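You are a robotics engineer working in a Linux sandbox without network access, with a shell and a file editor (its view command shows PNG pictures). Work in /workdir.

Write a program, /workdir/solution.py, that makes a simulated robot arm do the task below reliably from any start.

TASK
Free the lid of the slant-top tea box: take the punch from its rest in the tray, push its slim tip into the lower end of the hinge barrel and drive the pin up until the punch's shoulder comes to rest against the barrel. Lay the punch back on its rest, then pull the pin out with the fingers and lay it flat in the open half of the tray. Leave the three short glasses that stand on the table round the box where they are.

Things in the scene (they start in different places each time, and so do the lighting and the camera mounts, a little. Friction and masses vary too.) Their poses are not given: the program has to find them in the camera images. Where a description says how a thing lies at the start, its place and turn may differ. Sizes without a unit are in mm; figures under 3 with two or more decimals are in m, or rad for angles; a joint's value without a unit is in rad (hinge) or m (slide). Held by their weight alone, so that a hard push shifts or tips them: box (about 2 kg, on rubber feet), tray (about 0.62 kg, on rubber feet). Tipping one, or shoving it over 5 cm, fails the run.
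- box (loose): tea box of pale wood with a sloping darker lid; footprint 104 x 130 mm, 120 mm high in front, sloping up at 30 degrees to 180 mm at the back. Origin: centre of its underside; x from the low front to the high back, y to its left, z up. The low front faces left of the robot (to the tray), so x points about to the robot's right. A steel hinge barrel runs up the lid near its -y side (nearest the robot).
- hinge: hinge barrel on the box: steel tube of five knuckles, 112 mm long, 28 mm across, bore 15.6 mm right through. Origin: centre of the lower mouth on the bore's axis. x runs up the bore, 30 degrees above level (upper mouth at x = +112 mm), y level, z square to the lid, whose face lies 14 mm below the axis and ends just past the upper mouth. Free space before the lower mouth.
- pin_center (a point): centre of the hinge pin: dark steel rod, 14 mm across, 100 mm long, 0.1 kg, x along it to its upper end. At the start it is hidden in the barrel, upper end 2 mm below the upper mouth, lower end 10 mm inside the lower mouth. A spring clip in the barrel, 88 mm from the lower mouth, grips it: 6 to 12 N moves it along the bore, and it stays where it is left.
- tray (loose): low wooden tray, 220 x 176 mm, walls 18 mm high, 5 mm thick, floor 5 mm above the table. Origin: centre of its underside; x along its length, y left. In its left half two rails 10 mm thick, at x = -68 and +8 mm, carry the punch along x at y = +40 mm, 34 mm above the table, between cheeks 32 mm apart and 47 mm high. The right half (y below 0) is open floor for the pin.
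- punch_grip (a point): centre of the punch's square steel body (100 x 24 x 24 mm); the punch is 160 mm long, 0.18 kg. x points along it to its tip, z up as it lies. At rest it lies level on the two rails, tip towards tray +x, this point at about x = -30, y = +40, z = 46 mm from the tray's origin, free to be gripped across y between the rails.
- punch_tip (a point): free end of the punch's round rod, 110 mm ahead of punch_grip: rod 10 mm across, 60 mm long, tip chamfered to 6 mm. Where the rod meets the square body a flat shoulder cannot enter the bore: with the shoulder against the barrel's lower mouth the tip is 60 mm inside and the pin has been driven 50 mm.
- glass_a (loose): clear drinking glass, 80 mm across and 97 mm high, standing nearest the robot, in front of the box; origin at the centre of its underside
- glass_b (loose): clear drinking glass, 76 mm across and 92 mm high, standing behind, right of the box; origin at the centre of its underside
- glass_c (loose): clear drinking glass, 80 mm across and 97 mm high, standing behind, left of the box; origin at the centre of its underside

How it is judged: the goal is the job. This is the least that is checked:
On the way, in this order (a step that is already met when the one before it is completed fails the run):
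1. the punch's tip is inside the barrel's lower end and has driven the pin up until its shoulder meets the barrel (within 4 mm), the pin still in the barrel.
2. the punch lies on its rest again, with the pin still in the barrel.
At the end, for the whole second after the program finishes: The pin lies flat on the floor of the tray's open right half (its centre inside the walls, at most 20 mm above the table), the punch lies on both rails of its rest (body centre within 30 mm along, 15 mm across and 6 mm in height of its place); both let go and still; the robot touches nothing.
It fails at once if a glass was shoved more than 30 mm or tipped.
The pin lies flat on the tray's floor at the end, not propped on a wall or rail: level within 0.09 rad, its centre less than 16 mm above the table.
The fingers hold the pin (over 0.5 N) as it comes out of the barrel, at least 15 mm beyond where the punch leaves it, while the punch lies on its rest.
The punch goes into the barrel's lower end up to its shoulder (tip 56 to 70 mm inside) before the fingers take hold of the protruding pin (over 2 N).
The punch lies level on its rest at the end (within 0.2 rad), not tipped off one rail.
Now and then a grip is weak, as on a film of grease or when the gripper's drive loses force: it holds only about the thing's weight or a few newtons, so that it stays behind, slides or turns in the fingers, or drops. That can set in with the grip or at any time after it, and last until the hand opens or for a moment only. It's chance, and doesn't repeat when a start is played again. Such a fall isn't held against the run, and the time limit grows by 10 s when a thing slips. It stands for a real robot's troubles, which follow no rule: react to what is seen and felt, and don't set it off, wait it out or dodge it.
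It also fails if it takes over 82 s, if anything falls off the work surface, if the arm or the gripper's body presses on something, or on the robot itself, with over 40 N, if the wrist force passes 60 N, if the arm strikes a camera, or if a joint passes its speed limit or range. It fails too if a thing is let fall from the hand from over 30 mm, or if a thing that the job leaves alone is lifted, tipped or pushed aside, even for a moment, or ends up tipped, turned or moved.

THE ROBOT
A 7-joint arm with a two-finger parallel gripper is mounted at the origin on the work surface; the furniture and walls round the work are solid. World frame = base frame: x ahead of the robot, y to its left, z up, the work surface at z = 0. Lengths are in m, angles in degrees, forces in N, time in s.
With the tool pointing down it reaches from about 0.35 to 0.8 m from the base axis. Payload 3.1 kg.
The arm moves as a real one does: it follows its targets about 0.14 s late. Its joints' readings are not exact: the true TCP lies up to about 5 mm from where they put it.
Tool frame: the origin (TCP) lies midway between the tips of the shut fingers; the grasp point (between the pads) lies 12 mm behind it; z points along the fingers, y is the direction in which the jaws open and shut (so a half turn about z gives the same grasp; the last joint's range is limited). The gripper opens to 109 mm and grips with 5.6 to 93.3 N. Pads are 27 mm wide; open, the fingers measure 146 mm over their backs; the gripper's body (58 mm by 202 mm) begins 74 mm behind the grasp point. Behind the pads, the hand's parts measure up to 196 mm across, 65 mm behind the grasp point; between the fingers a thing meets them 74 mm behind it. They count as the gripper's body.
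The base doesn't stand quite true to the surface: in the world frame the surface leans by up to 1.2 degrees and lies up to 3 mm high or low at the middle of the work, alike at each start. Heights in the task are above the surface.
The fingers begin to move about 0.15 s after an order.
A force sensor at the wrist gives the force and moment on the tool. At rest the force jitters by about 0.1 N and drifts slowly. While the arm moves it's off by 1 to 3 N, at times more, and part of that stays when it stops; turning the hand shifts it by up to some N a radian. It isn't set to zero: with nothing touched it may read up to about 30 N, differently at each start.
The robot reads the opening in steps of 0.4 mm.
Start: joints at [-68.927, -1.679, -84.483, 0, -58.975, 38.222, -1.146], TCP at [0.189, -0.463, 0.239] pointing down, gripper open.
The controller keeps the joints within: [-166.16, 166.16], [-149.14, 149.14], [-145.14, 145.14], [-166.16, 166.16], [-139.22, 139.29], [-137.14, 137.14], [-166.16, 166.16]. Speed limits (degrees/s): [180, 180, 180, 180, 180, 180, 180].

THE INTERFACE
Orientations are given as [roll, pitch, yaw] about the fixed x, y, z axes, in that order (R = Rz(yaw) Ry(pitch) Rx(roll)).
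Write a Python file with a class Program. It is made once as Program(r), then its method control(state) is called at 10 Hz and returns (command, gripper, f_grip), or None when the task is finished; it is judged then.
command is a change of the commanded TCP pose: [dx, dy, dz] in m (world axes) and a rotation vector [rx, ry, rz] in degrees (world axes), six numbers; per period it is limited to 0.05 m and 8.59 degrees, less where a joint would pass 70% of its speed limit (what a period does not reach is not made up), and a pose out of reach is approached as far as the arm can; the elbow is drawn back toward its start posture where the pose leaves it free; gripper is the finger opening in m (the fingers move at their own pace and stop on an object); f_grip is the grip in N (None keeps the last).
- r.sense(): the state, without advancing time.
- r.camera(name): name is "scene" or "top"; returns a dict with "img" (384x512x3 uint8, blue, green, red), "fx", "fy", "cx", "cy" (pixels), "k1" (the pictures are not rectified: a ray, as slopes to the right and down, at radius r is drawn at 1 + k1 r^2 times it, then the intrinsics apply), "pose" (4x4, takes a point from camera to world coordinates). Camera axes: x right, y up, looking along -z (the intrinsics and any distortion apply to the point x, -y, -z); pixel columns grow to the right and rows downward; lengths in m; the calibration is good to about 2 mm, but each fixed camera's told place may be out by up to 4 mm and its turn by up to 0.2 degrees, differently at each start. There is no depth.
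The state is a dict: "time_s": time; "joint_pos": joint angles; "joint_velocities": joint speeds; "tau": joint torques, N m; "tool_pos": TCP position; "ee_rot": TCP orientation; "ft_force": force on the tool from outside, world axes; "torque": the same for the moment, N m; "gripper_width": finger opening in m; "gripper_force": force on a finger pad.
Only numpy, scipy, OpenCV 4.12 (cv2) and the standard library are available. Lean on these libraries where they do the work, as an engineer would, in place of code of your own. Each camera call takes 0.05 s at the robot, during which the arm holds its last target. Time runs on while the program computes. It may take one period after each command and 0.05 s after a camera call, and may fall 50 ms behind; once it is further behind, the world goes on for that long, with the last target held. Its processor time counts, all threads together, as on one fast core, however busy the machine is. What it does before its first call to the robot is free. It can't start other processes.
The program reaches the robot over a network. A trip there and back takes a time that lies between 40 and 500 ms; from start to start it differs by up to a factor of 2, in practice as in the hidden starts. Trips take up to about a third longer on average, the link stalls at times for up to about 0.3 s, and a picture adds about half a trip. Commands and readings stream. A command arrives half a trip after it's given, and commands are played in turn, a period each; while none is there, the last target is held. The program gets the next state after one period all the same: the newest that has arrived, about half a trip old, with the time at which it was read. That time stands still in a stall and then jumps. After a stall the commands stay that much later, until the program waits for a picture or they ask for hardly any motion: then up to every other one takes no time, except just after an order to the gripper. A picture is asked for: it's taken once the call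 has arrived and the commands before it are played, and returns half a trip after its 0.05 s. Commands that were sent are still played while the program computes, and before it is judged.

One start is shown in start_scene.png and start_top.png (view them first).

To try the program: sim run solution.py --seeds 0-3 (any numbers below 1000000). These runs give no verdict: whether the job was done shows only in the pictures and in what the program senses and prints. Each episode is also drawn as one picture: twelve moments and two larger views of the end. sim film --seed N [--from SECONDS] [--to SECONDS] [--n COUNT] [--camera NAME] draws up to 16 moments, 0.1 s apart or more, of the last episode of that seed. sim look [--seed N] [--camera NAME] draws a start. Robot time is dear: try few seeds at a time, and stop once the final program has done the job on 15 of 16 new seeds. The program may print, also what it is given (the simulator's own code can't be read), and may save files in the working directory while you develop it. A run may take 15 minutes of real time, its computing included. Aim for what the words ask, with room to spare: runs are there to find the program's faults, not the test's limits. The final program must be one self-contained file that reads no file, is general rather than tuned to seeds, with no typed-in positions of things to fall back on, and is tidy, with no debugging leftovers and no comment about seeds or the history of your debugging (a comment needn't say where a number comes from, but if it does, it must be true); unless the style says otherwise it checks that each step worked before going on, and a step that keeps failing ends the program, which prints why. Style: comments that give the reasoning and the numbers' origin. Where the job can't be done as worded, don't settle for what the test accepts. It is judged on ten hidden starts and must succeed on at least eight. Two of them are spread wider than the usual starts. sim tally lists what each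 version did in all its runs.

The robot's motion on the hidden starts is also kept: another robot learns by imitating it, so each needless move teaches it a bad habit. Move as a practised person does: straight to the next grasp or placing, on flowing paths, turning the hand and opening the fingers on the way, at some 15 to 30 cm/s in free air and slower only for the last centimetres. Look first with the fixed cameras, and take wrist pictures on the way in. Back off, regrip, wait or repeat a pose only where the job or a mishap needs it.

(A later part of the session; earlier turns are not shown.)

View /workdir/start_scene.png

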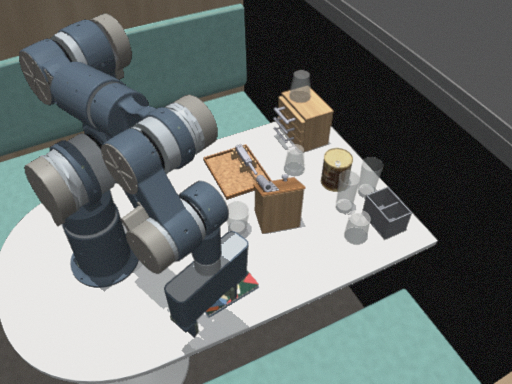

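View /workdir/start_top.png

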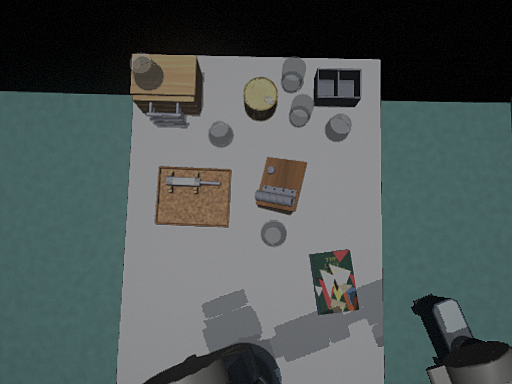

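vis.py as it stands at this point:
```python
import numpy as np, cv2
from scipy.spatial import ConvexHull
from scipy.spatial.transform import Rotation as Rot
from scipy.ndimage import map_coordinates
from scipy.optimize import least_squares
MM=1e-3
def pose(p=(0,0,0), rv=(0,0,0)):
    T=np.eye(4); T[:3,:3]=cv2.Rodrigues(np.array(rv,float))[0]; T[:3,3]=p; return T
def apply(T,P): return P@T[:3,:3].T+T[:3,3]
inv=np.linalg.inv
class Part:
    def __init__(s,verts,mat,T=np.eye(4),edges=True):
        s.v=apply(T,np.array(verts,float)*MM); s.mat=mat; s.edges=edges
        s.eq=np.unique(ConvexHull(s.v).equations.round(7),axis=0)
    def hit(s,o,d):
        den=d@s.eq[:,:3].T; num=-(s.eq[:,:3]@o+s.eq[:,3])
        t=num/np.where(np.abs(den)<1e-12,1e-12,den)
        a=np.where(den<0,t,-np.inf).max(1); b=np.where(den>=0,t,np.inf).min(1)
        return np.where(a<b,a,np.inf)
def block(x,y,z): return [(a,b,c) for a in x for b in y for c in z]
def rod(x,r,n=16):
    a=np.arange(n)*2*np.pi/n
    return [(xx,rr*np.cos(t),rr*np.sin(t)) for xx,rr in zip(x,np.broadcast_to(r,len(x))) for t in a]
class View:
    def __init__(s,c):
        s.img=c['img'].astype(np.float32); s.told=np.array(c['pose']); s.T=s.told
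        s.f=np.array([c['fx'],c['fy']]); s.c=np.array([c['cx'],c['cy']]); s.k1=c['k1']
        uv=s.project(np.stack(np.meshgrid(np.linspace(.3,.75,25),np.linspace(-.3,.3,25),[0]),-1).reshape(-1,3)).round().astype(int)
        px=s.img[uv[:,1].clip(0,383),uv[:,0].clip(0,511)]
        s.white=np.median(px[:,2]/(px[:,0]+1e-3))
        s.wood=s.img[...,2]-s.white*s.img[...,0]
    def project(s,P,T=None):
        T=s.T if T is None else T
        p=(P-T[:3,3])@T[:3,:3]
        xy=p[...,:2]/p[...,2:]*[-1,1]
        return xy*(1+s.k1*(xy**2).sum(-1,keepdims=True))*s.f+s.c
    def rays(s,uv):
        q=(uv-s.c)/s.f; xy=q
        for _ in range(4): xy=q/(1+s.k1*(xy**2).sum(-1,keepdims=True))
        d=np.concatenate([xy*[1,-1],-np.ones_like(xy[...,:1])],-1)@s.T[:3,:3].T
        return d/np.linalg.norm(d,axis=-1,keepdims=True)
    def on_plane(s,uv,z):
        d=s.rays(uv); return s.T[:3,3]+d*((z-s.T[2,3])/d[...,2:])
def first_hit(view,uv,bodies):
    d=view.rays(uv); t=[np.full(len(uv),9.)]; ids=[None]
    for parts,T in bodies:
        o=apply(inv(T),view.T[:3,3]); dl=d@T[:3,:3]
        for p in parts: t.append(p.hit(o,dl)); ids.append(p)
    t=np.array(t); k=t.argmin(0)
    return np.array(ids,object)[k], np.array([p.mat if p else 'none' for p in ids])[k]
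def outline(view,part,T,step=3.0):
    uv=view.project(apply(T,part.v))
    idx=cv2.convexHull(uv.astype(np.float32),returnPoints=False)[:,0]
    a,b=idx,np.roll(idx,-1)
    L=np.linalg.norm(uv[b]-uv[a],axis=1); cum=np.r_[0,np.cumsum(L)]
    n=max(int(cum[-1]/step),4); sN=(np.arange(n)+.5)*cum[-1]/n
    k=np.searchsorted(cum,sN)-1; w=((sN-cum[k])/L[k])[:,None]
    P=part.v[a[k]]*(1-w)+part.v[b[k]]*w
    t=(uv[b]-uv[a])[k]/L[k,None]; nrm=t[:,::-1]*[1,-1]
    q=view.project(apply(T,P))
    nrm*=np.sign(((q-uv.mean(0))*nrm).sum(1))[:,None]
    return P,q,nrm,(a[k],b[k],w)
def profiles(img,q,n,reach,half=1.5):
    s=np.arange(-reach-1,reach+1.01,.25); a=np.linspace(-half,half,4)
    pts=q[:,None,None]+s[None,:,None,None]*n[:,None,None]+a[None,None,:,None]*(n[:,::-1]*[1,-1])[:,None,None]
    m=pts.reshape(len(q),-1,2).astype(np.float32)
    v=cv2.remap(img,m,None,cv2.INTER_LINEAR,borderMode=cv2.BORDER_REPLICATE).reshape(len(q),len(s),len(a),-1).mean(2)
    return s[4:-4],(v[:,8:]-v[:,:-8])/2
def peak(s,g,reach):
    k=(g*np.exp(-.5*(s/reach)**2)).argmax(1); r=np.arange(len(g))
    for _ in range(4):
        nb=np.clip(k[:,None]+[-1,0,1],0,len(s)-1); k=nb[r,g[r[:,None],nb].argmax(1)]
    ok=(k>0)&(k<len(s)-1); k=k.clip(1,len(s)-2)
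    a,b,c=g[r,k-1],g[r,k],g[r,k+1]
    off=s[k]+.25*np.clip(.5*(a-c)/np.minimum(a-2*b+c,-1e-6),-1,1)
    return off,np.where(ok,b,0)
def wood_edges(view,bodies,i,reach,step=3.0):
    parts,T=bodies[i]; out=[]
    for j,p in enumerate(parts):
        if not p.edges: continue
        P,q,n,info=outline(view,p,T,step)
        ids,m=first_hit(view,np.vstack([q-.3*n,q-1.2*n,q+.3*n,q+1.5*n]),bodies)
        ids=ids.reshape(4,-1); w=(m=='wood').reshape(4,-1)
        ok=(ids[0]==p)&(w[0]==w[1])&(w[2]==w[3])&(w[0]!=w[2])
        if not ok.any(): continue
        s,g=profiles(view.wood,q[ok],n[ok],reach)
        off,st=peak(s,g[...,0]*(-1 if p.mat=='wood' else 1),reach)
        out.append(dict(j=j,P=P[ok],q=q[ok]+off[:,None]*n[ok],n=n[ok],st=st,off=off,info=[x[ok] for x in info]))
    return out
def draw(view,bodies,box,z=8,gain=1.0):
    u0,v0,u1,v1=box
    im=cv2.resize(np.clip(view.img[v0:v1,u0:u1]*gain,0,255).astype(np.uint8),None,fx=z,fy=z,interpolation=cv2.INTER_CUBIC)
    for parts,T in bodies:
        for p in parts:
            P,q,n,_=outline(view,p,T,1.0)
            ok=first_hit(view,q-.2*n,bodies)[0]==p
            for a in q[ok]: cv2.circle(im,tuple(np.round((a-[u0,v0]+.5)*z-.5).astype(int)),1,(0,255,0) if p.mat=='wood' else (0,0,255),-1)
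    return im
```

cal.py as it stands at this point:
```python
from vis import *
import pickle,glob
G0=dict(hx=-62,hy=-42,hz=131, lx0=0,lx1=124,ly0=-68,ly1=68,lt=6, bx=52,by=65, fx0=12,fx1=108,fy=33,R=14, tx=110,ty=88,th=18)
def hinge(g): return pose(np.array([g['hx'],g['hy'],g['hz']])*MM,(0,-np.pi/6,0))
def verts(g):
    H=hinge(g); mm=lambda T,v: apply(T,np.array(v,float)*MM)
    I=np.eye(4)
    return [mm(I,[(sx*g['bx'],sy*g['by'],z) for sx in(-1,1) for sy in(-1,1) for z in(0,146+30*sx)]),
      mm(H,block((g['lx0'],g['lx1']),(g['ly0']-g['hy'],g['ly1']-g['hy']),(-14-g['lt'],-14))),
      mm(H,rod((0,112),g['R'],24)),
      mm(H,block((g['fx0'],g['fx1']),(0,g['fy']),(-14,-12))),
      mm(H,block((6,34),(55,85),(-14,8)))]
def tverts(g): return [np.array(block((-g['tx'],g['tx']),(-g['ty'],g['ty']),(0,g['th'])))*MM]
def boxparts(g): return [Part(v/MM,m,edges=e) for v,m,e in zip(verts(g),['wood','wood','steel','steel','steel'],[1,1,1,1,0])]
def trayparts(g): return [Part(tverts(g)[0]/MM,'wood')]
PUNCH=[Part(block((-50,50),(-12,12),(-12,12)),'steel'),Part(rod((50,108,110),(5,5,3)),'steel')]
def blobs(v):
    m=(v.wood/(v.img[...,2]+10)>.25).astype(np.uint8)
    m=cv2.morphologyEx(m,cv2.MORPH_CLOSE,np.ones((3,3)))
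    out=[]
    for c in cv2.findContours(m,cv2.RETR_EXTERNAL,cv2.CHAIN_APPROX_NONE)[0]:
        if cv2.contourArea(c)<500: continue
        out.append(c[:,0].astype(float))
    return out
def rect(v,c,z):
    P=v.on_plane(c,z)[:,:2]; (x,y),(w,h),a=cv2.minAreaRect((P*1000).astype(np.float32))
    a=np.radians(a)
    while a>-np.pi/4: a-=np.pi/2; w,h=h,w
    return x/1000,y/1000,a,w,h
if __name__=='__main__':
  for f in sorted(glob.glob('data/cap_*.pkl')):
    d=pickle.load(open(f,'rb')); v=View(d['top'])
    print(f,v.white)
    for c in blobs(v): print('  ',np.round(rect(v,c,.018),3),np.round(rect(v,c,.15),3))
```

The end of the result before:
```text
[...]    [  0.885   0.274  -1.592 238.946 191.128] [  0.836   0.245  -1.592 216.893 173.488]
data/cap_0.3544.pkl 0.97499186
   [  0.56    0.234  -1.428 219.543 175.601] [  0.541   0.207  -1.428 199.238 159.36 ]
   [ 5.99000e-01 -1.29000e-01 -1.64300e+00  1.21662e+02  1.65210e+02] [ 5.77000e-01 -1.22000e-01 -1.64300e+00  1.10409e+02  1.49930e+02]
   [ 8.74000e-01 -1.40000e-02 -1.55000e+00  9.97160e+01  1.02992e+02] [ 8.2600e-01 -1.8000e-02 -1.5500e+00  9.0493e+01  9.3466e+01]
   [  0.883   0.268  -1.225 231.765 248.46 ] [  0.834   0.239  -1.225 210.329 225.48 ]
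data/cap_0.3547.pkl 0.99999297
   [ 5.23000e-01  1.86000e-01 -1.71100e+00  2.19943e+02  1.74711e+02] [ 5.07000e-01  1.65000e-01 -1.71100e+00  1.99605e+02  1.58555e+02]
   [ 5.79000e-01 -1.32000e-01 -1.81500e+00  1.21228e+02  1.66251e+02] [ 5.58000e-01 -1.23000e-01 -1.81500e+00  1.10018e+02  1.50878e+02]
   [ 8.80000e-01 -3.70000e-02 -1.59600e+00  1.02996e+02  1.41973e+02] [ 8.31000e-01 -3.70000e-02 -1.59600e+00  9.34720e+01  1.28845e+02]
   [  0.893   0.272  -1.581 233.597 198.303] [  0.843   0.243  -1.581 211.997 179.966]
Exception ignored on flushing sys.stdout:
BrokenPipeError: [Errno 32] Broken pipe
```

```bash
cd /workdir; cat > cal2.py <<'E'
from cal import *
from scipy.sparse import lil_matrix
import sys
np.set_printoptions(precision=2,suppress=True,linewidth=160)
fs=sorted(glob.glob('data/cap_*.pkl')); S=[]
for f in fs:
    d=pickle.load(open(f,'rb')); vs=[View(d['top']),View(d['scene'])]; v=vs[0]
    bl=blobs(v)
    t=min((rect(v,c,.018) for c in bl),key=lambda r:abs(r[3]-220)+abs(r[4]-176))
    b=min((rect(v,c,.15) for c in bl),key=lambda r:abs(r[3]-110)+abs(r[4]-150))
    S.append(dict(vs=vs,x=np.r_[b[0]+.003,b[1],b[2],t[:3],0,0,0,np.zeros(12)]))
keys=['hx','hy','hz','lx0','lx1','ly0','ly1','lt','bx','by','fx0','fx1','fy','R','tx','ty']
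g=dict(G0); tab=np.zeros(3)
def table(tab): return pose((.55,0,tab[0]),(tab[1],tab[2],0))@pose((-.55,0,0))
def frames(x,tab):
    B=table(tab)@pose((x[0],x[1],0),(0,0,x[2])); Tr=table(tab)@pose((x[3],x[4],0),(0,0,x[5]))
    return B,Tr,Tr@pose((-.03+x[6],.04+x[7],.046),(0,0,x[8]))
def cam(v,e):
    T=v.told.copy(); T[:3,3]+=e[:3]; T[:3,:3]=cv2.Rodrigues(e[3:].copy())[0]@T[:3,:3]; return T
for it,reach in enumerate([5,4,3,2,1.5,1.5,1.5]):
    bp,tp=boxparts(g),trayparts(g)
    for s in S:
        F=frames(s['x'],tab); bodies=list(zip([bp,tp,PUNCH],F)); s['obs']=[]; s['bodies']=bodies
        for k,v in enumerate(s['vs']):
            v.T=cam(v,s['x'][9+6*k:15+6*k])
            for i in range(3):
                if i==2 and it<2: continue
                for o in wood_edges(v,bodies,i,reach):
                    o['k']=k;o['i']=i;o['w']=(o['st']>4)*1.0; s['obs'].append(o)
    def res(z,split=False):
        gg=dict(g); gg.update(zip(keys,z[3:3+len(keys)]*1000)); V=[verts(gg),tverts(gg),[p.v for p in PUNCH]]; out=[]
        for n,s in enumerate(S):
            x=z[NG+21*n:NG+21*n+21]; F=frames(x,z[:3]); C=[cam(v,x[9+6*k:15+6*k]) for k,v in enumerate(s['vs'])]; r=[]
            for o in s['obs']:
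                a,b,w=o['info']; vv=V[o['i']][o['j']]; P=vv[a]*(1-w)+vv[b]*w
                o['r']=((s['vs'][o['k']].project(apply(F[o['i']],P),C[o['k']])-o['q'])*o['n']).sum(1)*o['w']
                r.append(o['r']/.3)
            r.append(x[9:]/np.tile([.002]*3+[.0016]*3,2)*.7); r.append(x[6:9]/[.005,.003,.03])
            out.append(np.concatenate(r))
        out.append((z[3:NG]*1000-[G0[k] for k in keys])/(1 if it<1 else 10))
        return out if split else np.concatenate(out)
    NG=3+len(keys); z=np.r_[tab,[g[k]/1000 for k in keys],np.concatenate([s['x'] for s in S])]
    L=[len(r) for r in res(z,1)]; sp=lil_matrix((sum(L),len(z))); sp[:,:NG]=1; c=np.r_[0,np.cumsum(L)]
    for n in range(len(S)): sp[c[n]:c[n+1],NG+21*n:NG+21*n+21]=1
    from scipy.optimize._numdiff import approx_derivative
    for _ in range(3):
        r=res(z); J=approx_derivative(res,z,method='2-point',abs_step=1e-6,sparsity=sp).toarray()
        w=1/(1+(r/(reach))**2)
        for n in range(len(S)): w[c[n+1]-15:c[n+1]]=1
        z=z-np.linalg.solve(J.T@(J*w[:,None]),J.T@(w*r))
    r=res(z)
    tab=z[:3]; g.update(zip(keys,z[3:NG]*1000))
    for n,s in enumerate(S): s['x']=z[NG+21*n:NG+21*n+21]
    print(it,np.median(np.abs(r))*.3,tab*[1000,57.3,57.3],{k:round(float(g[k]),1) for k in keys})
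for s in S: print(s['x']*np.r_[1000,1000,57.3,1000,1000,57.3,1000,1000,57.3,np.tile([1000]*3+[57.3]*3,2)])
for k in range(2):
  for i,j in[(0,0),(0,1),(0,2),(0,3),(1,0),(2,0),(2,1)]:
    r=np.concatenate([o['r'][o['w']>0] for s in S for o in s['obs'] if(o['k'],o['i'],o['j'])==(k,i,j)]+[[0]]); print(k,i,j,len(r),np.median(r).round(2),(1.48*np.median(abs(r-np.median(r)))).round(2))
cols=[]
for n in(3,4,13):
    s=S[n]; r=[]
    for v in s['vs']:
        u,w=v.project(apply(s['bodies'][0][1],np.array([0,0,.11]))).astype(int); r.append(draw(v,s['bodies'],(u-40,w-40,u+40,w+40)))
    cols.append(np.vstack(r))
cv2.imwrite('z.png',np.hstack(cols))
E
time python3 cal2.py
```

View /workdir/z.png

```text
0 0.14588072841641386 [ 7.55  0.14 -0.77] {'hx': -59.7, 'hy': -45.8, 'hz': 137.0, 'lx0': -3.7, 'lx1': 116.7, 'ly0': -67.9, 'ly1': 66.1, 'lt': 6.4, 'bx': 51.6, 'by': 62.7, 'fx0': 6.4, 'fx1': 110.1, 'fy': 32.9, 'R': 14.6, 'tx': 108.3, 'ty': 86.6}
1 0.14384358890229126 [ 5.06  0.14 -0.79] {'hx': -59.6, 'hy': -46.2, 'hz': 137.5, 'lx0': -4.0, 'lx1': 117.9, 'ly0': -68.9, 'ly1': 66.1, 'lt': 3.8, 'bx': 51.6, 'by': 62.8, 'fx0': 6.1, 'fx1': 110.2, 'fy': 33.0, 'R': 14.5, 'tx': 108.6, 'ty': 86.8}
2 0.1364735056268105 [-9.9   0.13 -0.63] {'hx': -58.8, 'hy': -46.4, 'hz': 140.1, 'lx0': -5.4, 'lx1': 117.3, 'ly0': -68.8, 'ly1': 67.3, 'lt': 5.3, 'bx': 51.8, 'by': 63.6, 'fx0': 5.0, 'fx1': 110.2, 'fy': 33.5, 'R': 14.6, 'tx': 109.9, 'ty': 87.8}
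3 0.1247371729441375 [-9.81  0.24 -0.55] {'hx': -59.0, 'hy': -46.0, 'hz': 140.4, 'lx0': -5.3, 'lx1': 117.3, 'ly0': -68.5, 'ly1': 67.8, 'lt': 5.3, 'bx': 51.3, 'by': 63.8, 'fx0': 5.1, 'fx1': 110.1, 'fy': 33.7, 'R': 14.5, 'tx': 109.9, 'ty': 87.8}
4 0.12674892035660207 [-8.24  0.24 -0.56] {'hx': -59.0, 'hy': -45.8, 'hz': 140.3, 'lx0': -5.1, 'lx1': 117.2, 'ly0': -68.3, 'ly1': 67.9, 'lt': 5.3, 'bx': 51.0, 'by': 63.8, 'fx0': 5.2, 'fx1': 110.0, 'fy': 33.6, 'R': 14.5, 'tx': 109.8, 'ty': 87.7}
5 0.12699230314371002 [-8.09  0.24 -0.57] {'hx': -59.0, 'hy': -45.8, 'hz': 140.4, 'lx0': -5.1, 'lx1': 117.2, 'ly0': -68.3, 'ly1': 67.9, 'lt': 5.2, 'bx': 51.0, 'by': 63.8, 'fx0': 5.2, 'fx1': 110.0, 'fy': 33.6, 'R': 14.5, 'tx': 109.8, 'ty': 87.7}
6 0.1275612160110035 [-7.91  0.25 -0.56] {'hx': -59.0, 'hy': -45.8, 'hz': 140.3, 'lx0': -5.1, 'lx1': 117.2, 'ly0': -68.3, 'ly1': 67.8, 'lt': 5.3, 'bx': 51.0, 'by': 63.8, 'fx0': 5.2, 'fx1': 110.0, 'fy': 33.6, 'R': 14.4, 'tx': 109.8, 'ty': 87.7}
[ 608.15 -116.41  -80.62  523.02  158.11 -100.09   -3.31    1.18    0.44    0.12    2.87   -0.3     0.2    -0.03    0.03   -0.13   -2.88    1.62   -0.08
   -0.11   -0.06]
[567.54 -71.7  -80.23 550.44 158.53 -95.65  -3.04  -1.31  -0.52   1.01   4.07  -4.02   0.05  -0.18  -0.05  -0.99  -4.06   2.06   0.05   0.12   0.04]
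[599.84 -81.68 -97.54 453.61 201.54 -96.1   -0.51   1.97   0.63   2.3    3.28   0.74   0.13  -0.03   0.16  -2.35  -3.31   5.16   0.06   0.08  -0.11]
[ 597.97 -111.83  -77.54  480.19  230.03  -99.88    0.9     1.6    -0.11   -0.57    0.6    -2.13    0.12   -0.04   -0.05    0.61   -0.59   -1.56   -0.02
    0.13    0.02]
[ 550.19 -104.35 -106.1   480.43  170.22  -89.79    0.86   -1.82    0.8     0.18    3.61    0.73    0.15   -0.24   -0.03   -0.2    -3.62    1.67    0.13
   -0.11   -0.01]
[ 591.91  -82.11 -105.74  461.14  236.85  -82.07    0.99    1.2     0.49    2.28    0.95   -3.97    0.12   -0.08   -0.     -2.28   -0.95    4.09   -0.11
    0.01    0.07]
[ 561.44  -71.07 -101.15  551.24  245.78  -89.12   -2.34   -1.56   -0.34    2.29    2.95   -1.56    0.1    -0.05    0.02   -2.34   -2.97    6.7     0.09
    0.05    0.03]
[ 583.09 -116.7   -94.35  565.84  242.41  -81.82   -3.34    1.32    0.32    1.25    2.86   -3.65    0.14   -0.11   -0.04   -1.22   -2.85    1.31   -0.08
   -0.07    0.04]
[ 561.4  -116.91 -104.14  523.04  194.74  -98.04   -0.16    0.84   -0.18   -0.78    3.15   -2.64    0.14    0.01   -0.03    0.78   -3.15    2.47   -0.06
    0.05   -0.04]
[ 609.5  -126.9  -102.14  466.3   241.92  -93.72   -0.11    0.82    0.76    0.5     1.95   -4.91    0.01   -0.07   -0.     -0.44   -1.92   -1.62   -0.1
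    0.11   -0.01]
[ 586.41 -124.96 -106.79  526.82  196.34 -101.59    2.99   -1.35   -0.97   -1.74    1.11   -3.19    0.03   -0.02   -0.09    1.8    -1.08   -3.7    -0.11
    0.02    0.01]
[604.84 -79.16 -98.38 494.02 235.08 -82.84  -2.49  -0.03  -0.47   1.43   2.96  -3.38   0.13  -0.03   0.05  -1.43  -2.96   2.99  -0.01   0.01  -0.04]
[ 545.07 -123.01  -87.2   561.28  187.45  -89.71    0.96   -0.22    0.39    1.58    4.89    0.21    0.2     0.16   -0.18   -1.63   -4.91    4.79    0.08
    0.08    0.17]
[579.66 -71.39 -74.72 528.64 165.32 -89.21  -2.35   0.92  -0.14   2.02   1.23  -1.55   0.06  -0.17   0.01  -2.03  -1.23   2.08  -0.04  -0.03   0.05]
[584.69 -77.19 -99.6  545.96 235.02 -95.07  -1.19  -0.55  -0.28   0.56   2.86  -2.09   0.1    0.08  -0.14  -0.57  -2.87   3.65  -0.06  -0.01   0.12]
0 0 0 210 -0.01 0.18
0 0 1 589 -0.0 0.12
0 0 2 248 0.03 0.18
0 0 3 239 0.0 0.15
0 1 0 1313 -0.02 0.18
0 2 0 417 0.06 0.21
0 2 1 203 -0.13 0.2
1 0 0 606 -0.01 0.16
1 0 1 195 0.07 0.17
1 0 2 141 -0.06 0.41
1 0 3 92 -0.0 0.18
1 1 0 707 0.08 0.21
1 2 0 223 0.2 0.28
1 2 1 106 -0.1 0.23

real	0m39.196s
user	0m44.915s
sys	0m2.463s
```

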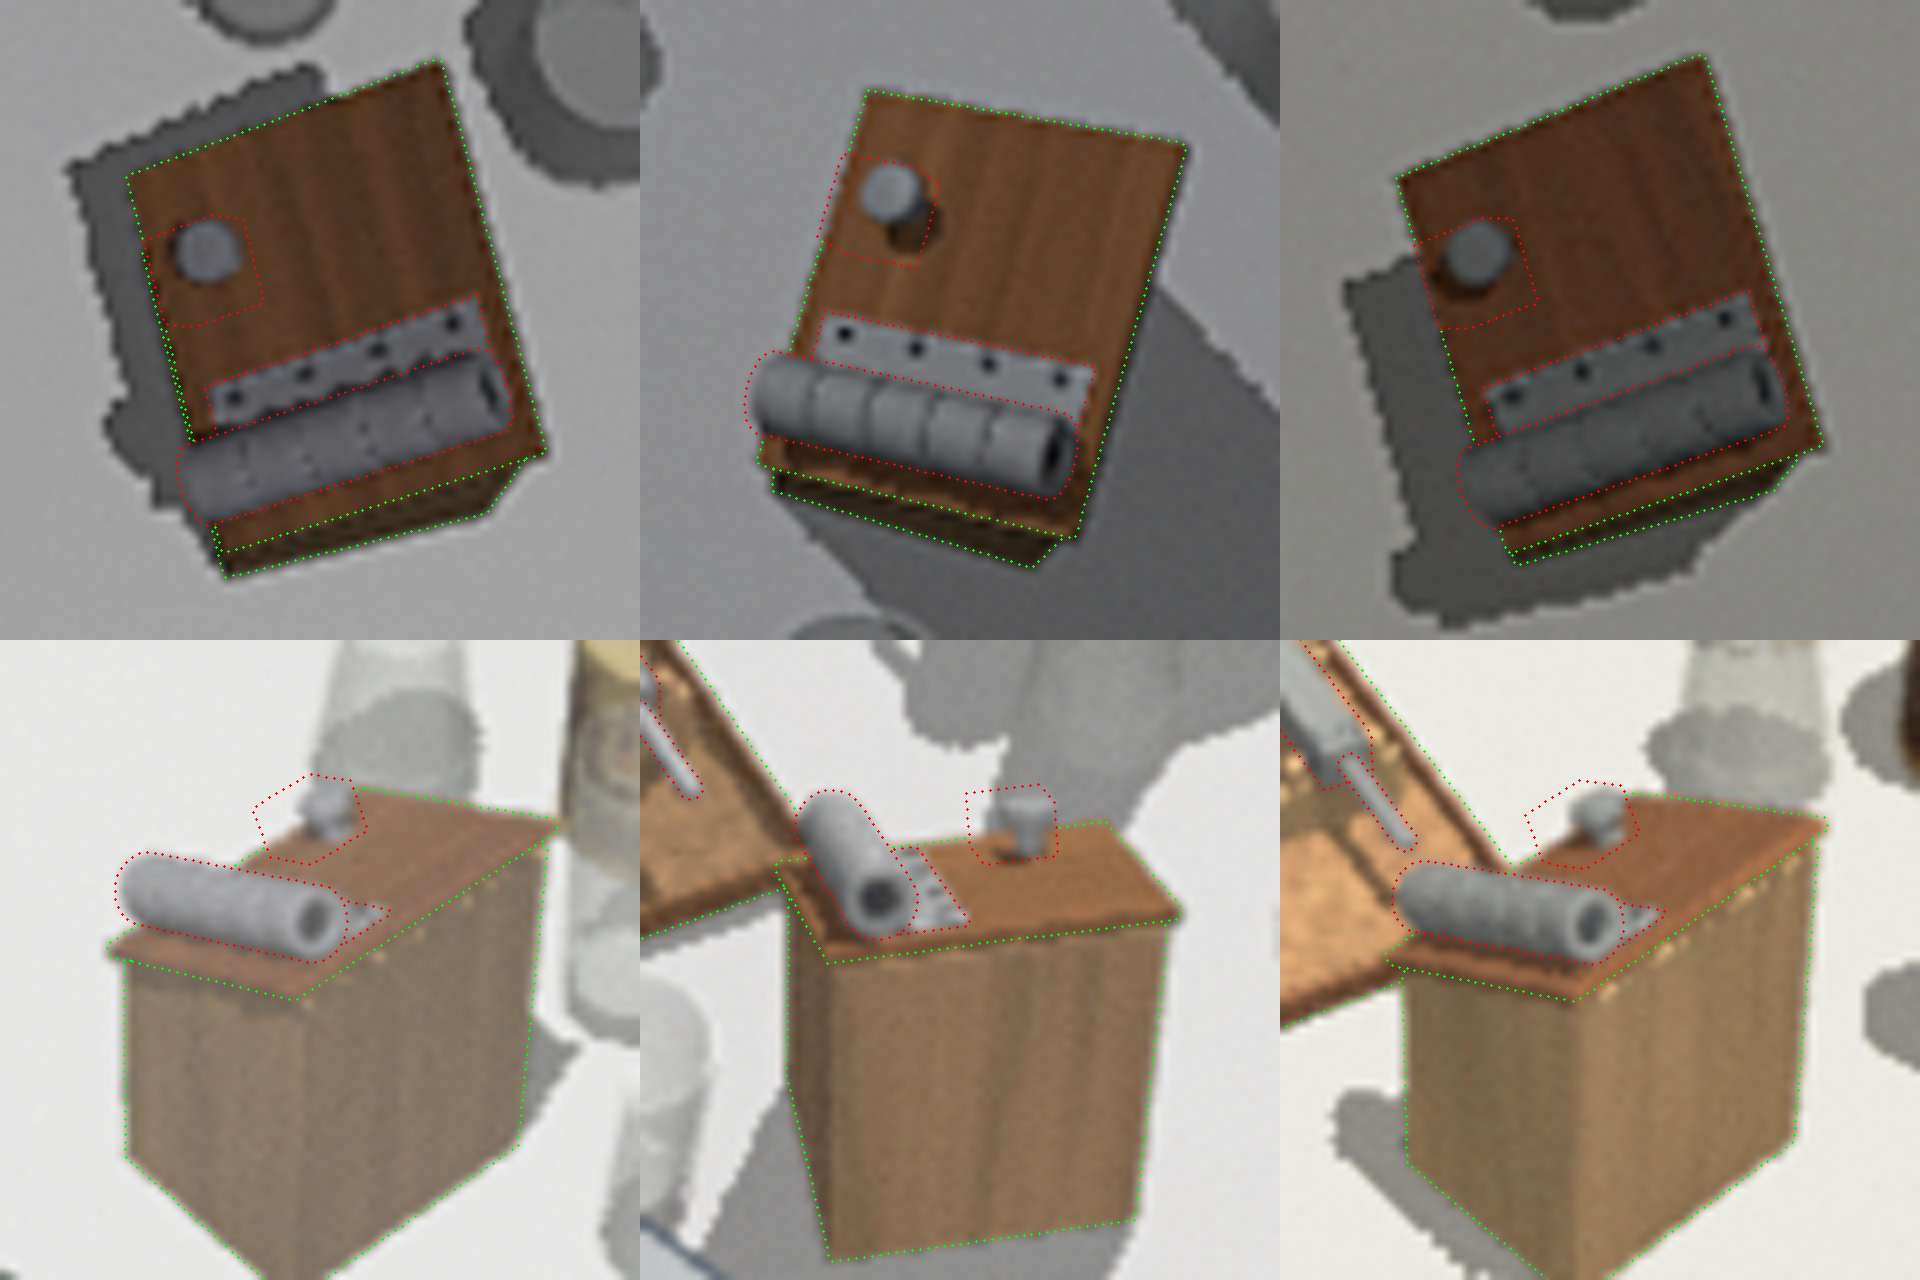

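```bash
cd /workdir; sed -i "s/s.c=np.array(\[c\['cx'\],c\['cy'\]\])/s.c=np.array([c['cx'],c['cy']])+float(__import__('os').environ.get('OFF',0))/" vis.py
sed -i "s/^G0=.*/G0=dict(hx=-59,hy=-46,hz=140, lx0=-5,lx1=117,ly0=-68,ly1=68,lt=6, bx=52,by=65, fx0=5,fx1=110,fy=33,R=14, tx=110,ty=88,th=18)/; s/block((6,34),(55,85),(-14,8))/block((12,36),(64,88),(-14,8))/" cal.py
export OMP_NUM_THREADS=1 OPENBLAS_NUM_THREADS=1; (OFF=0.5 python3 cal2.py > a.log &  OFF=-0.5 python3 cal2.py > b.log; wait); sed -n 7,60p a.log; sed -n 7,60p b.log
```

```text
6 0.1263881035528719 [-8.02  0.31 -0.58] {'hx': -59.1, 'hy': -45.8, 'hz': 140.5, 'lx0': -5.2, 'lx1': 117.2, 'ly0': -68.4, 'ly1': 67.8, 'lt': 5.3, 'bx': 51.0, 'by': 63.8, 'fx0': 5.1, 'fx1': 110.0, 'fy': 33.6, 'R': 14.5, 'tx': 109.8, 'ty': 87.7}
[ 608.76 -114.93  -80.58  523.49  159.66 -100.08   -3.32    1.19    0.45   -0.26    3.02    0.03    0.19   -0.      0.04    0.25   -3.02    1.28   -0.1
   -0.12   -0.08]
[568.05 -69.94 -80.21 550.87 160.43 -95.64  -3.06  -1.28  -0.51   0.51   4.26  -3.68   0.06  -0.16  -0.05  -0.49  -4.25   1.71   0.04   0.12   0.01]
[600.6  -79.72 -97.52 454.22 203.7  -96.09  -0.56   1.98   0.65   1.99   3.45   1.2    0.15  -0.01   0.17  -2.05  -3.48   4.87   0.05   0.06  -0.14]
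[ 598.65 -109.76  -77.55  480.67  232.31  -99.86    0.91    1.62   -0.11   -0.83    0.51   -1.86    0.16   -0.01   -0.03    0.87   -0.49   -2.03   -0.03
    0.11   -0.01]
[ 550.76 -102.62 -106.09  480.9   172.1   -89.77    0.85   -1.81    0.8    -0.16    3.73    0.98    0.15   -0.22   -0.02    0.14   -3.74    1.25    0.11
   -0.13   -0.04]
[ 593.    -79.82 -105.7   462.16  239.31  -82.05    0.97    1.19    0.49    1.98    1.13   -3.89    0.15   -0.08    0.01   -1.98   -1.13    3.92   -0.11
   -0.01    0.04]
[ 561.97  -69.35 -101.12  551.66  247.63  -89.11   -2.37   -1.55   -0.34    1.89    3.     -1.2     0.11   -0.02    0.04   -1.94   -3.03    6.27    0.07
    0.04   -0.  ]
[ 583.73 -115.35  -94.31  566.31  243.89  -81.8    -3.34    1.33    0.34    0.92    2.71   -3.25    0.14   -0.08   -0.02   -0.9    -2.7     0.87   -0.12
   -0.1     0.02]
[ 562.14 -115.15 -104.14  523.68  196.71  -98.03   -0.17    0.85   -0.16   -1.11    3.25   -2.29    0.15    0.03   -0.02    1.11   -3.25    2.06   -0.07
    0.03   -0.06]
[ 609.96 -125.45 -102.11  466.57  243.37  -93.7    -0.1     0.84    0.8     0.13    2.06   -4.58    0.     -0.04    0.01   -0.06   -2.02   -2.05   -0.12
    0.1    -0.04]
[ 587.18 -123.28 -106.77  527.44  198.19 -101.57    3.     -1.34   -0.97   -2.01    1.18   -2.81    0.04   -0.     -0.07    2.08   -1.15   -3.9    -0.13
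   -0.01   -0.02]
[605.5  -77.45 -98.37 494.58 236.87 -82.83  -2.51  -0.03  -0.47   1.02   3.1   -3.08   0.13  -0.     0.06  -1.02  -3.1    2.76  -0.02  -0.01  -0.06]
[ 545.77 -121.28  -87.19  561.85  189.35  -89.67    0.98   -0.17    0.37    1.22    4.93    0.42    0.21    0.18   -0.17   -1.27   -4.96    4.58    0.06
    0.06    0.15]
[580.31 -69.8  -74.68 529.18 166.96 -89.18  -2.34   0.92  -0.15   1.72   1.32  -1.19   0.06  -0.15   0.02  -1.72  -1.33   1.76  -0.07  -0.05   0.03]
[585.2  -75.45 -99.55 546.37 236.87 -95.05  -1.2   -0.54  -0.29   0.15   2.99  -1.67   0.1    0.11  -0.13  -0.17  -3.     3.54  -0.08  -0.02   0.1 ]
0 0 0 220 -0.01 0.18
0 0 1 625 -0.0 0.11
0 0 2 248 0.03 0.18
0 0 3 238 0.01 0.16
0 1 0 1313 -0.02 0.18
0 2 0 417 0.06 0.22
0 2 1 203 -0.13 0.21
1 0 0 605 -0.01 0.16
1 0 1 204 0.07 0.17
1 0 2 143 -0.06 0.42
1 0 3 92 -0.0 0.19
1 1 0 706 0.08 0.21
1 2 0 223 0.2 0.28
1 2 1 106 -0.11 0.23
6 0.12724332913254355 [-7.98  0.17 -0.55] {'hx': -59.0, 'hy': -45.7, 'hz': 140.1, 'lx0': -5.1, 'lx1': 117.2, 'ly0': -68.2, 'ly1': 67.9, 'lt': 5.3, 'bx': 50.9, 'by': 63.8, 'fx0': 5.2, 'fx1': 110.0, 'fy': 33.6, 'R': 14.4, 'tx': 109.8, 'ty': 87.7}
[ 607.57 -118.33  -80.62  522.57  156.21 -100.12   -3.3     1.19    0.44    0.43    2.92   -0.48    0.19   -0.06    0.01   -0.45   -2.92    2.04   -0.06
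   -0.09   -0.03]
[566.87 -73.52 -80.24 549.87 156.77 -95.68  -3.05  -1.29  -0.53   1.32   4.03  -4.22   0.05  -0.21  -0.06  -1.31  -4.02   2.23   0.08   0.15   0.06]
[599.36 -83.31 -97.54 453.25 200.04 -96.12  -0.53   2.01   0.6    2.69   3.26   0.71   0.13  -0.06   0.15  -2.75  -3.28   5.46   0.08   0.09  -0.09]
[ 597.28 -113.19  -77.6   479.68  228.84  -99.89    0.93    1.61   -0.12   -0.16    0.43   -2.42    0.14   -0.06   -0.06    0.19   -0.42   -1.16    0.
    0.14    0.05]
[ 549.64 -106.05 -106.13  480.01  168.57  -89.82    0.84   -1.81    0.8     0.44    3.58    0.57    0.14   -0.27   -0.05   -0.46   -3.59    1.89    0.15
   -0.09    0.02]
[ 591.31  -84.05 -105.77  460.67  234.93  -82.09    1.      1.21    0.49    2.7     0.82   -4.22    0.11   -0.1    -0.02   -2.7    -0.82    4.38   -0.1
    0.02    0.1 ]
[ 560.66  -73.13 -101.18  550.58  243.7   -89.15   -2.35   -1.55   -0.34    2.6     2.88   -1.81    0.09   -0.06    0.01   -2.64   -2.9     6.72    0.1
    0.08    0.05]
[ 582.38 -118.82  -94.35  565.23  240.22  -81.83   -3.34    1.35    0.31    1.61    2.69   -4.02    0.12   -0.13   -0.04   -1.58   -2.68    1.52   -0.08
   -0.06    0.07]
[ 560.87 -118.59 -104.17  522.67  193.12  -98.07   -0.13    0.85   -0.19   -0.48    3.13   -2.87    0.14   -0.03   -0.05    0.48   -3.13    2.69   -0.04
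    0.07   -0.01]
[ 608.46 -129.11 -102.14  465.48  239.65  -93.75   -0.06    0.82    0.79    0.73    1.75   -5.29   -0.01   -0.09   -0.02   -0.66   -1.73   -1.58   -0.09
    0.14    0.02]
[ 585.99 -126.66 -106.82  526.55  194.68 -101.61    3.     -1.36   -0.97   -1.37    1.02   -3.4     0.03   -0.06   -0.1     1.44   -1.     -3.24   -0.09
    0.03    0.03]
[604.22 -80.98 -98.39 493.52 233.32 -82.87  -2.49  -0.03  -0.45   1.77   2.85  -3.59   0.12  -0.05   0.03  -1.76  -2.85   3.15   0.01   0.02  -0.01]
[ 544.35 -124.85  -87.21  560.61  185.62  -89.69    1.03   -0.15    0.35    2.01    4.79   -0.2     0.19    0.14   -0.19   -2.06   -4.8     4.97    0.1
    0.1     0.2 ]
[579.11 -73.26 -74.71 528.19 163.45 -89.21  -2.34   0.93  -0.16   2.44   1.16  -1.87   0.04  -0.2   -0.    -2.44  -1.16   2.46  -0.03  -0.02   0.07]
[583.95 -78.91 -99.6  545.36 233.33 -95.09  -1.17  -0.56  -0.29   0.93   2.83  -2.42   0.09   0.06  -0.16  -0.94  -2.83   4.01  -0.05   0.     0.15]
0 0 0 218 -0.01 0.18
0 0 1 625 -0.01 0.11
0 0 2 248 0.03 0.18
0 0 3 239 0.01 0.16
0 1 0 1313 -0.02 0.18
0 2 0 417 0.06 0.21
0 2 1 203 -0.13 0.2
1 0 0 606 -0.01 0.16
1 0 1 203 0.07 0.17
1 0 2 142 -0.07 0.44
1 0 3 92 0.0 0.18
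1 1 0 707 0.08 0.21
1 2 0 223 0.2 0.28
1 2 1 106 -0.11 0.22
```

```bash
cd /workdir; cat > exp1.py <<'E'
import pickle, numpy as np
from scipy.spatial.transform import Rotation as Rot
def R(yaw,tilt=0):
    # yaw of punch axis
    return Rot.from_euler('z',yaw,degrees=True)*Rot.from_euler('y',-tilt,degrees=True)*Rot.from_euler('y',180,degrees=True)
class Program:
    def __init__(s,r):
        s.r=r; s.log=[]; s.pics=[]; s.g=s.plan(); s.w=.109; s.tag=''
        s.p=np.array([.189,-.463,.239]); s.R=None
    def control(s,st):
        s.st=st
        if s.R is None: s.R=Rot.from_euler('xyz',[180,0,112.24],degrees=True)
        try: c=next(s.g)
        except StopIteration:
            pickle.dump((s.log,s.pics),open('/workdir/data/exp1.pkl','wb')); return None
        s.log.append(dict(st,cmd=s.p.copy(),cR=s.R.as_rotvec(),tag=s.tag,w=s.w))
        return c,s.w,20
    def step(s,p,R):
        c=np.r_[p-s.p,(R*s.R.inv()).as_rotvec(degrees=True)]; s.p=np.array(p,float); s.R=R; return c
    def go(s,p,R,T):
        p0,R0=s.p.copy(),s.R; rv=(R*R0.inv()).as_rotvec(); n=int(T*10)
        for i in range(1,n+1):
            u=i/n; u=u**3*(10-15*u+6*u*u)
            yield s.step(p0+(np.array(p)-p0)*u,Rot.from_rotvec(rv*u)*R0)
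    def wait(s,n):
        for _ in range(n): yield np.zeros(6)
    def pic(s):
        s.pics.append(dict(top=s.r.camera('top'),scene=s.r.camera('scene'),st=s.r.sense()))
    def touch(s):
        yield from s.wait(6); f0=s.st['ft_force'].copy(); s.tag='touch'
        for _ in range(60):
            if s.st['ft_force'][2]-f0[2]>4: break
            yield s.step(s.p-[0,0,.001],s.R)
        yield from s.wait(5); print('touch',s.st['tool_pos'],s.p,s.st['ft_force']-f0); s.tag=''
    def plan(s):
        yield from s.wait(5); s.pic()
        yield from s.go([.42,-.1,.33],R(-90),2.5)
        yield from s.go([.52,.2,.16],R(-90),2.2); yield from s.wait(10); s.pic()
        s.w=0
        yield from s.go([.55,.12,.16],R(-100,30),1.5); yield from s.wait(10); s.pic()
        s.w=.04
        yield from s.go([.55,.0,.30],R(-100,30),1.5)
        yield from s.go([.53,-.2,.25],R(-100,30),1.5); yield from s.wait(10); s.pic()
        s.w=0
        yield from s.go([.52,-.26,.035],R(-90),2); yield from s.touch()
        yield from s.go([.52,-.26,.28],R(-90),1.5)
        yield from s.go([.36,.15,.25],R(-90),2.5)
        yield from s.go([.35,.2,.035],R(-90),1.5); yield from s.touch()
        yield from s.go([.4,.2,.15],R(-90),1.2)
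        yield from s.go([.66,.1,.15],R(-90),1.7)
        yield from s.go([.66,.08,.045],R(-90),1.2); yield from s.touch()
        yield from s.go([.66,.08,.15],R(-90),1.2)
E
sim run exp1.py --seeds 0; ls pics
```

```text
seed 0: ran (42.88 s)
  peaks (forces smoothed over 0.04 s; joint_speed as a share of its limit): {'wrist_N': 43.33, 'joint_speed': 0.33}
  printed:
    touch [ 0.52048607 -0.26011106 -0.00243944] [ 0.52  -0.26  -0.005] [-4.45150073  1.63795912 21.59037848]
    touch [ 0.3502011   0.20017472 -0.00252341] [ 0.35   0.2   -0.006] [-8.40748913 -3.98306978 42.60552299]
    touch [0.66341997 0.08047248 0.01253648] [0.66 0.08 0.01] [-3.14013911 -0.21996188 13.2712294 ]
seed 0 drawn, picture: /workdir/pics/film_17_0.png
1 run
film_17_0.png
look_1.png
look_2.png
```

View /workdir/pics/film_17_0.png

```bash
cd /workdir; python3 -c "
import pickle,numpy as np,cv2
from scipy.spatial.transform import Rotation as Rot
np.set_printoptions(precision=1,suppress=True,linewidth=200)
L,P=pickle.load(open('data/exp1.pkl','rb'))
for i,l in enumerate(L):
    if i<75 or l['tag'] or i%4==0:
      e=(Rot.from_euler('xyz',l['ee_rot'],degrees=True)*Rot.from_rotvec(l['cR']).inv()).as_rotvec(degrees=True)
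      print(i,'%.2f'%l['time_s'],l['cmd']*1000,(l['tool_pos']-l['cmd'])*1000,e,l['ft_force'],l['torque']*100,'%.1f'%(l['gripper_width']*1000),l['joint_pos'].round(0) if i%4==0 else '')
cv2.imwrite('z.png',np.vstack([np.hstack([p[n]['img'] for p in P]) for n in('top','scene')]))
"
```

View /workdir/z.png

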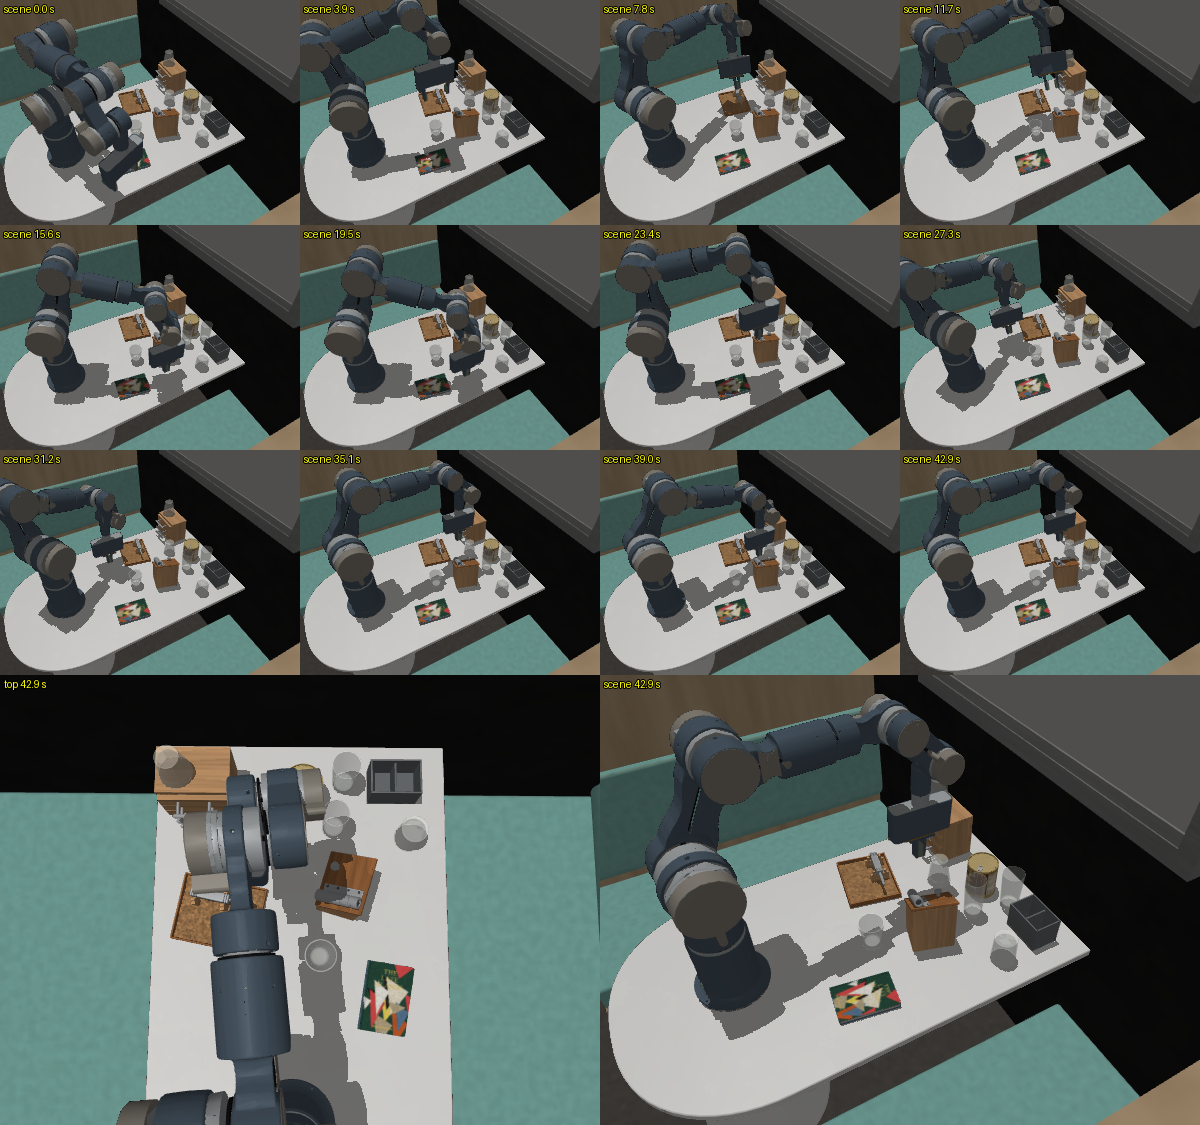

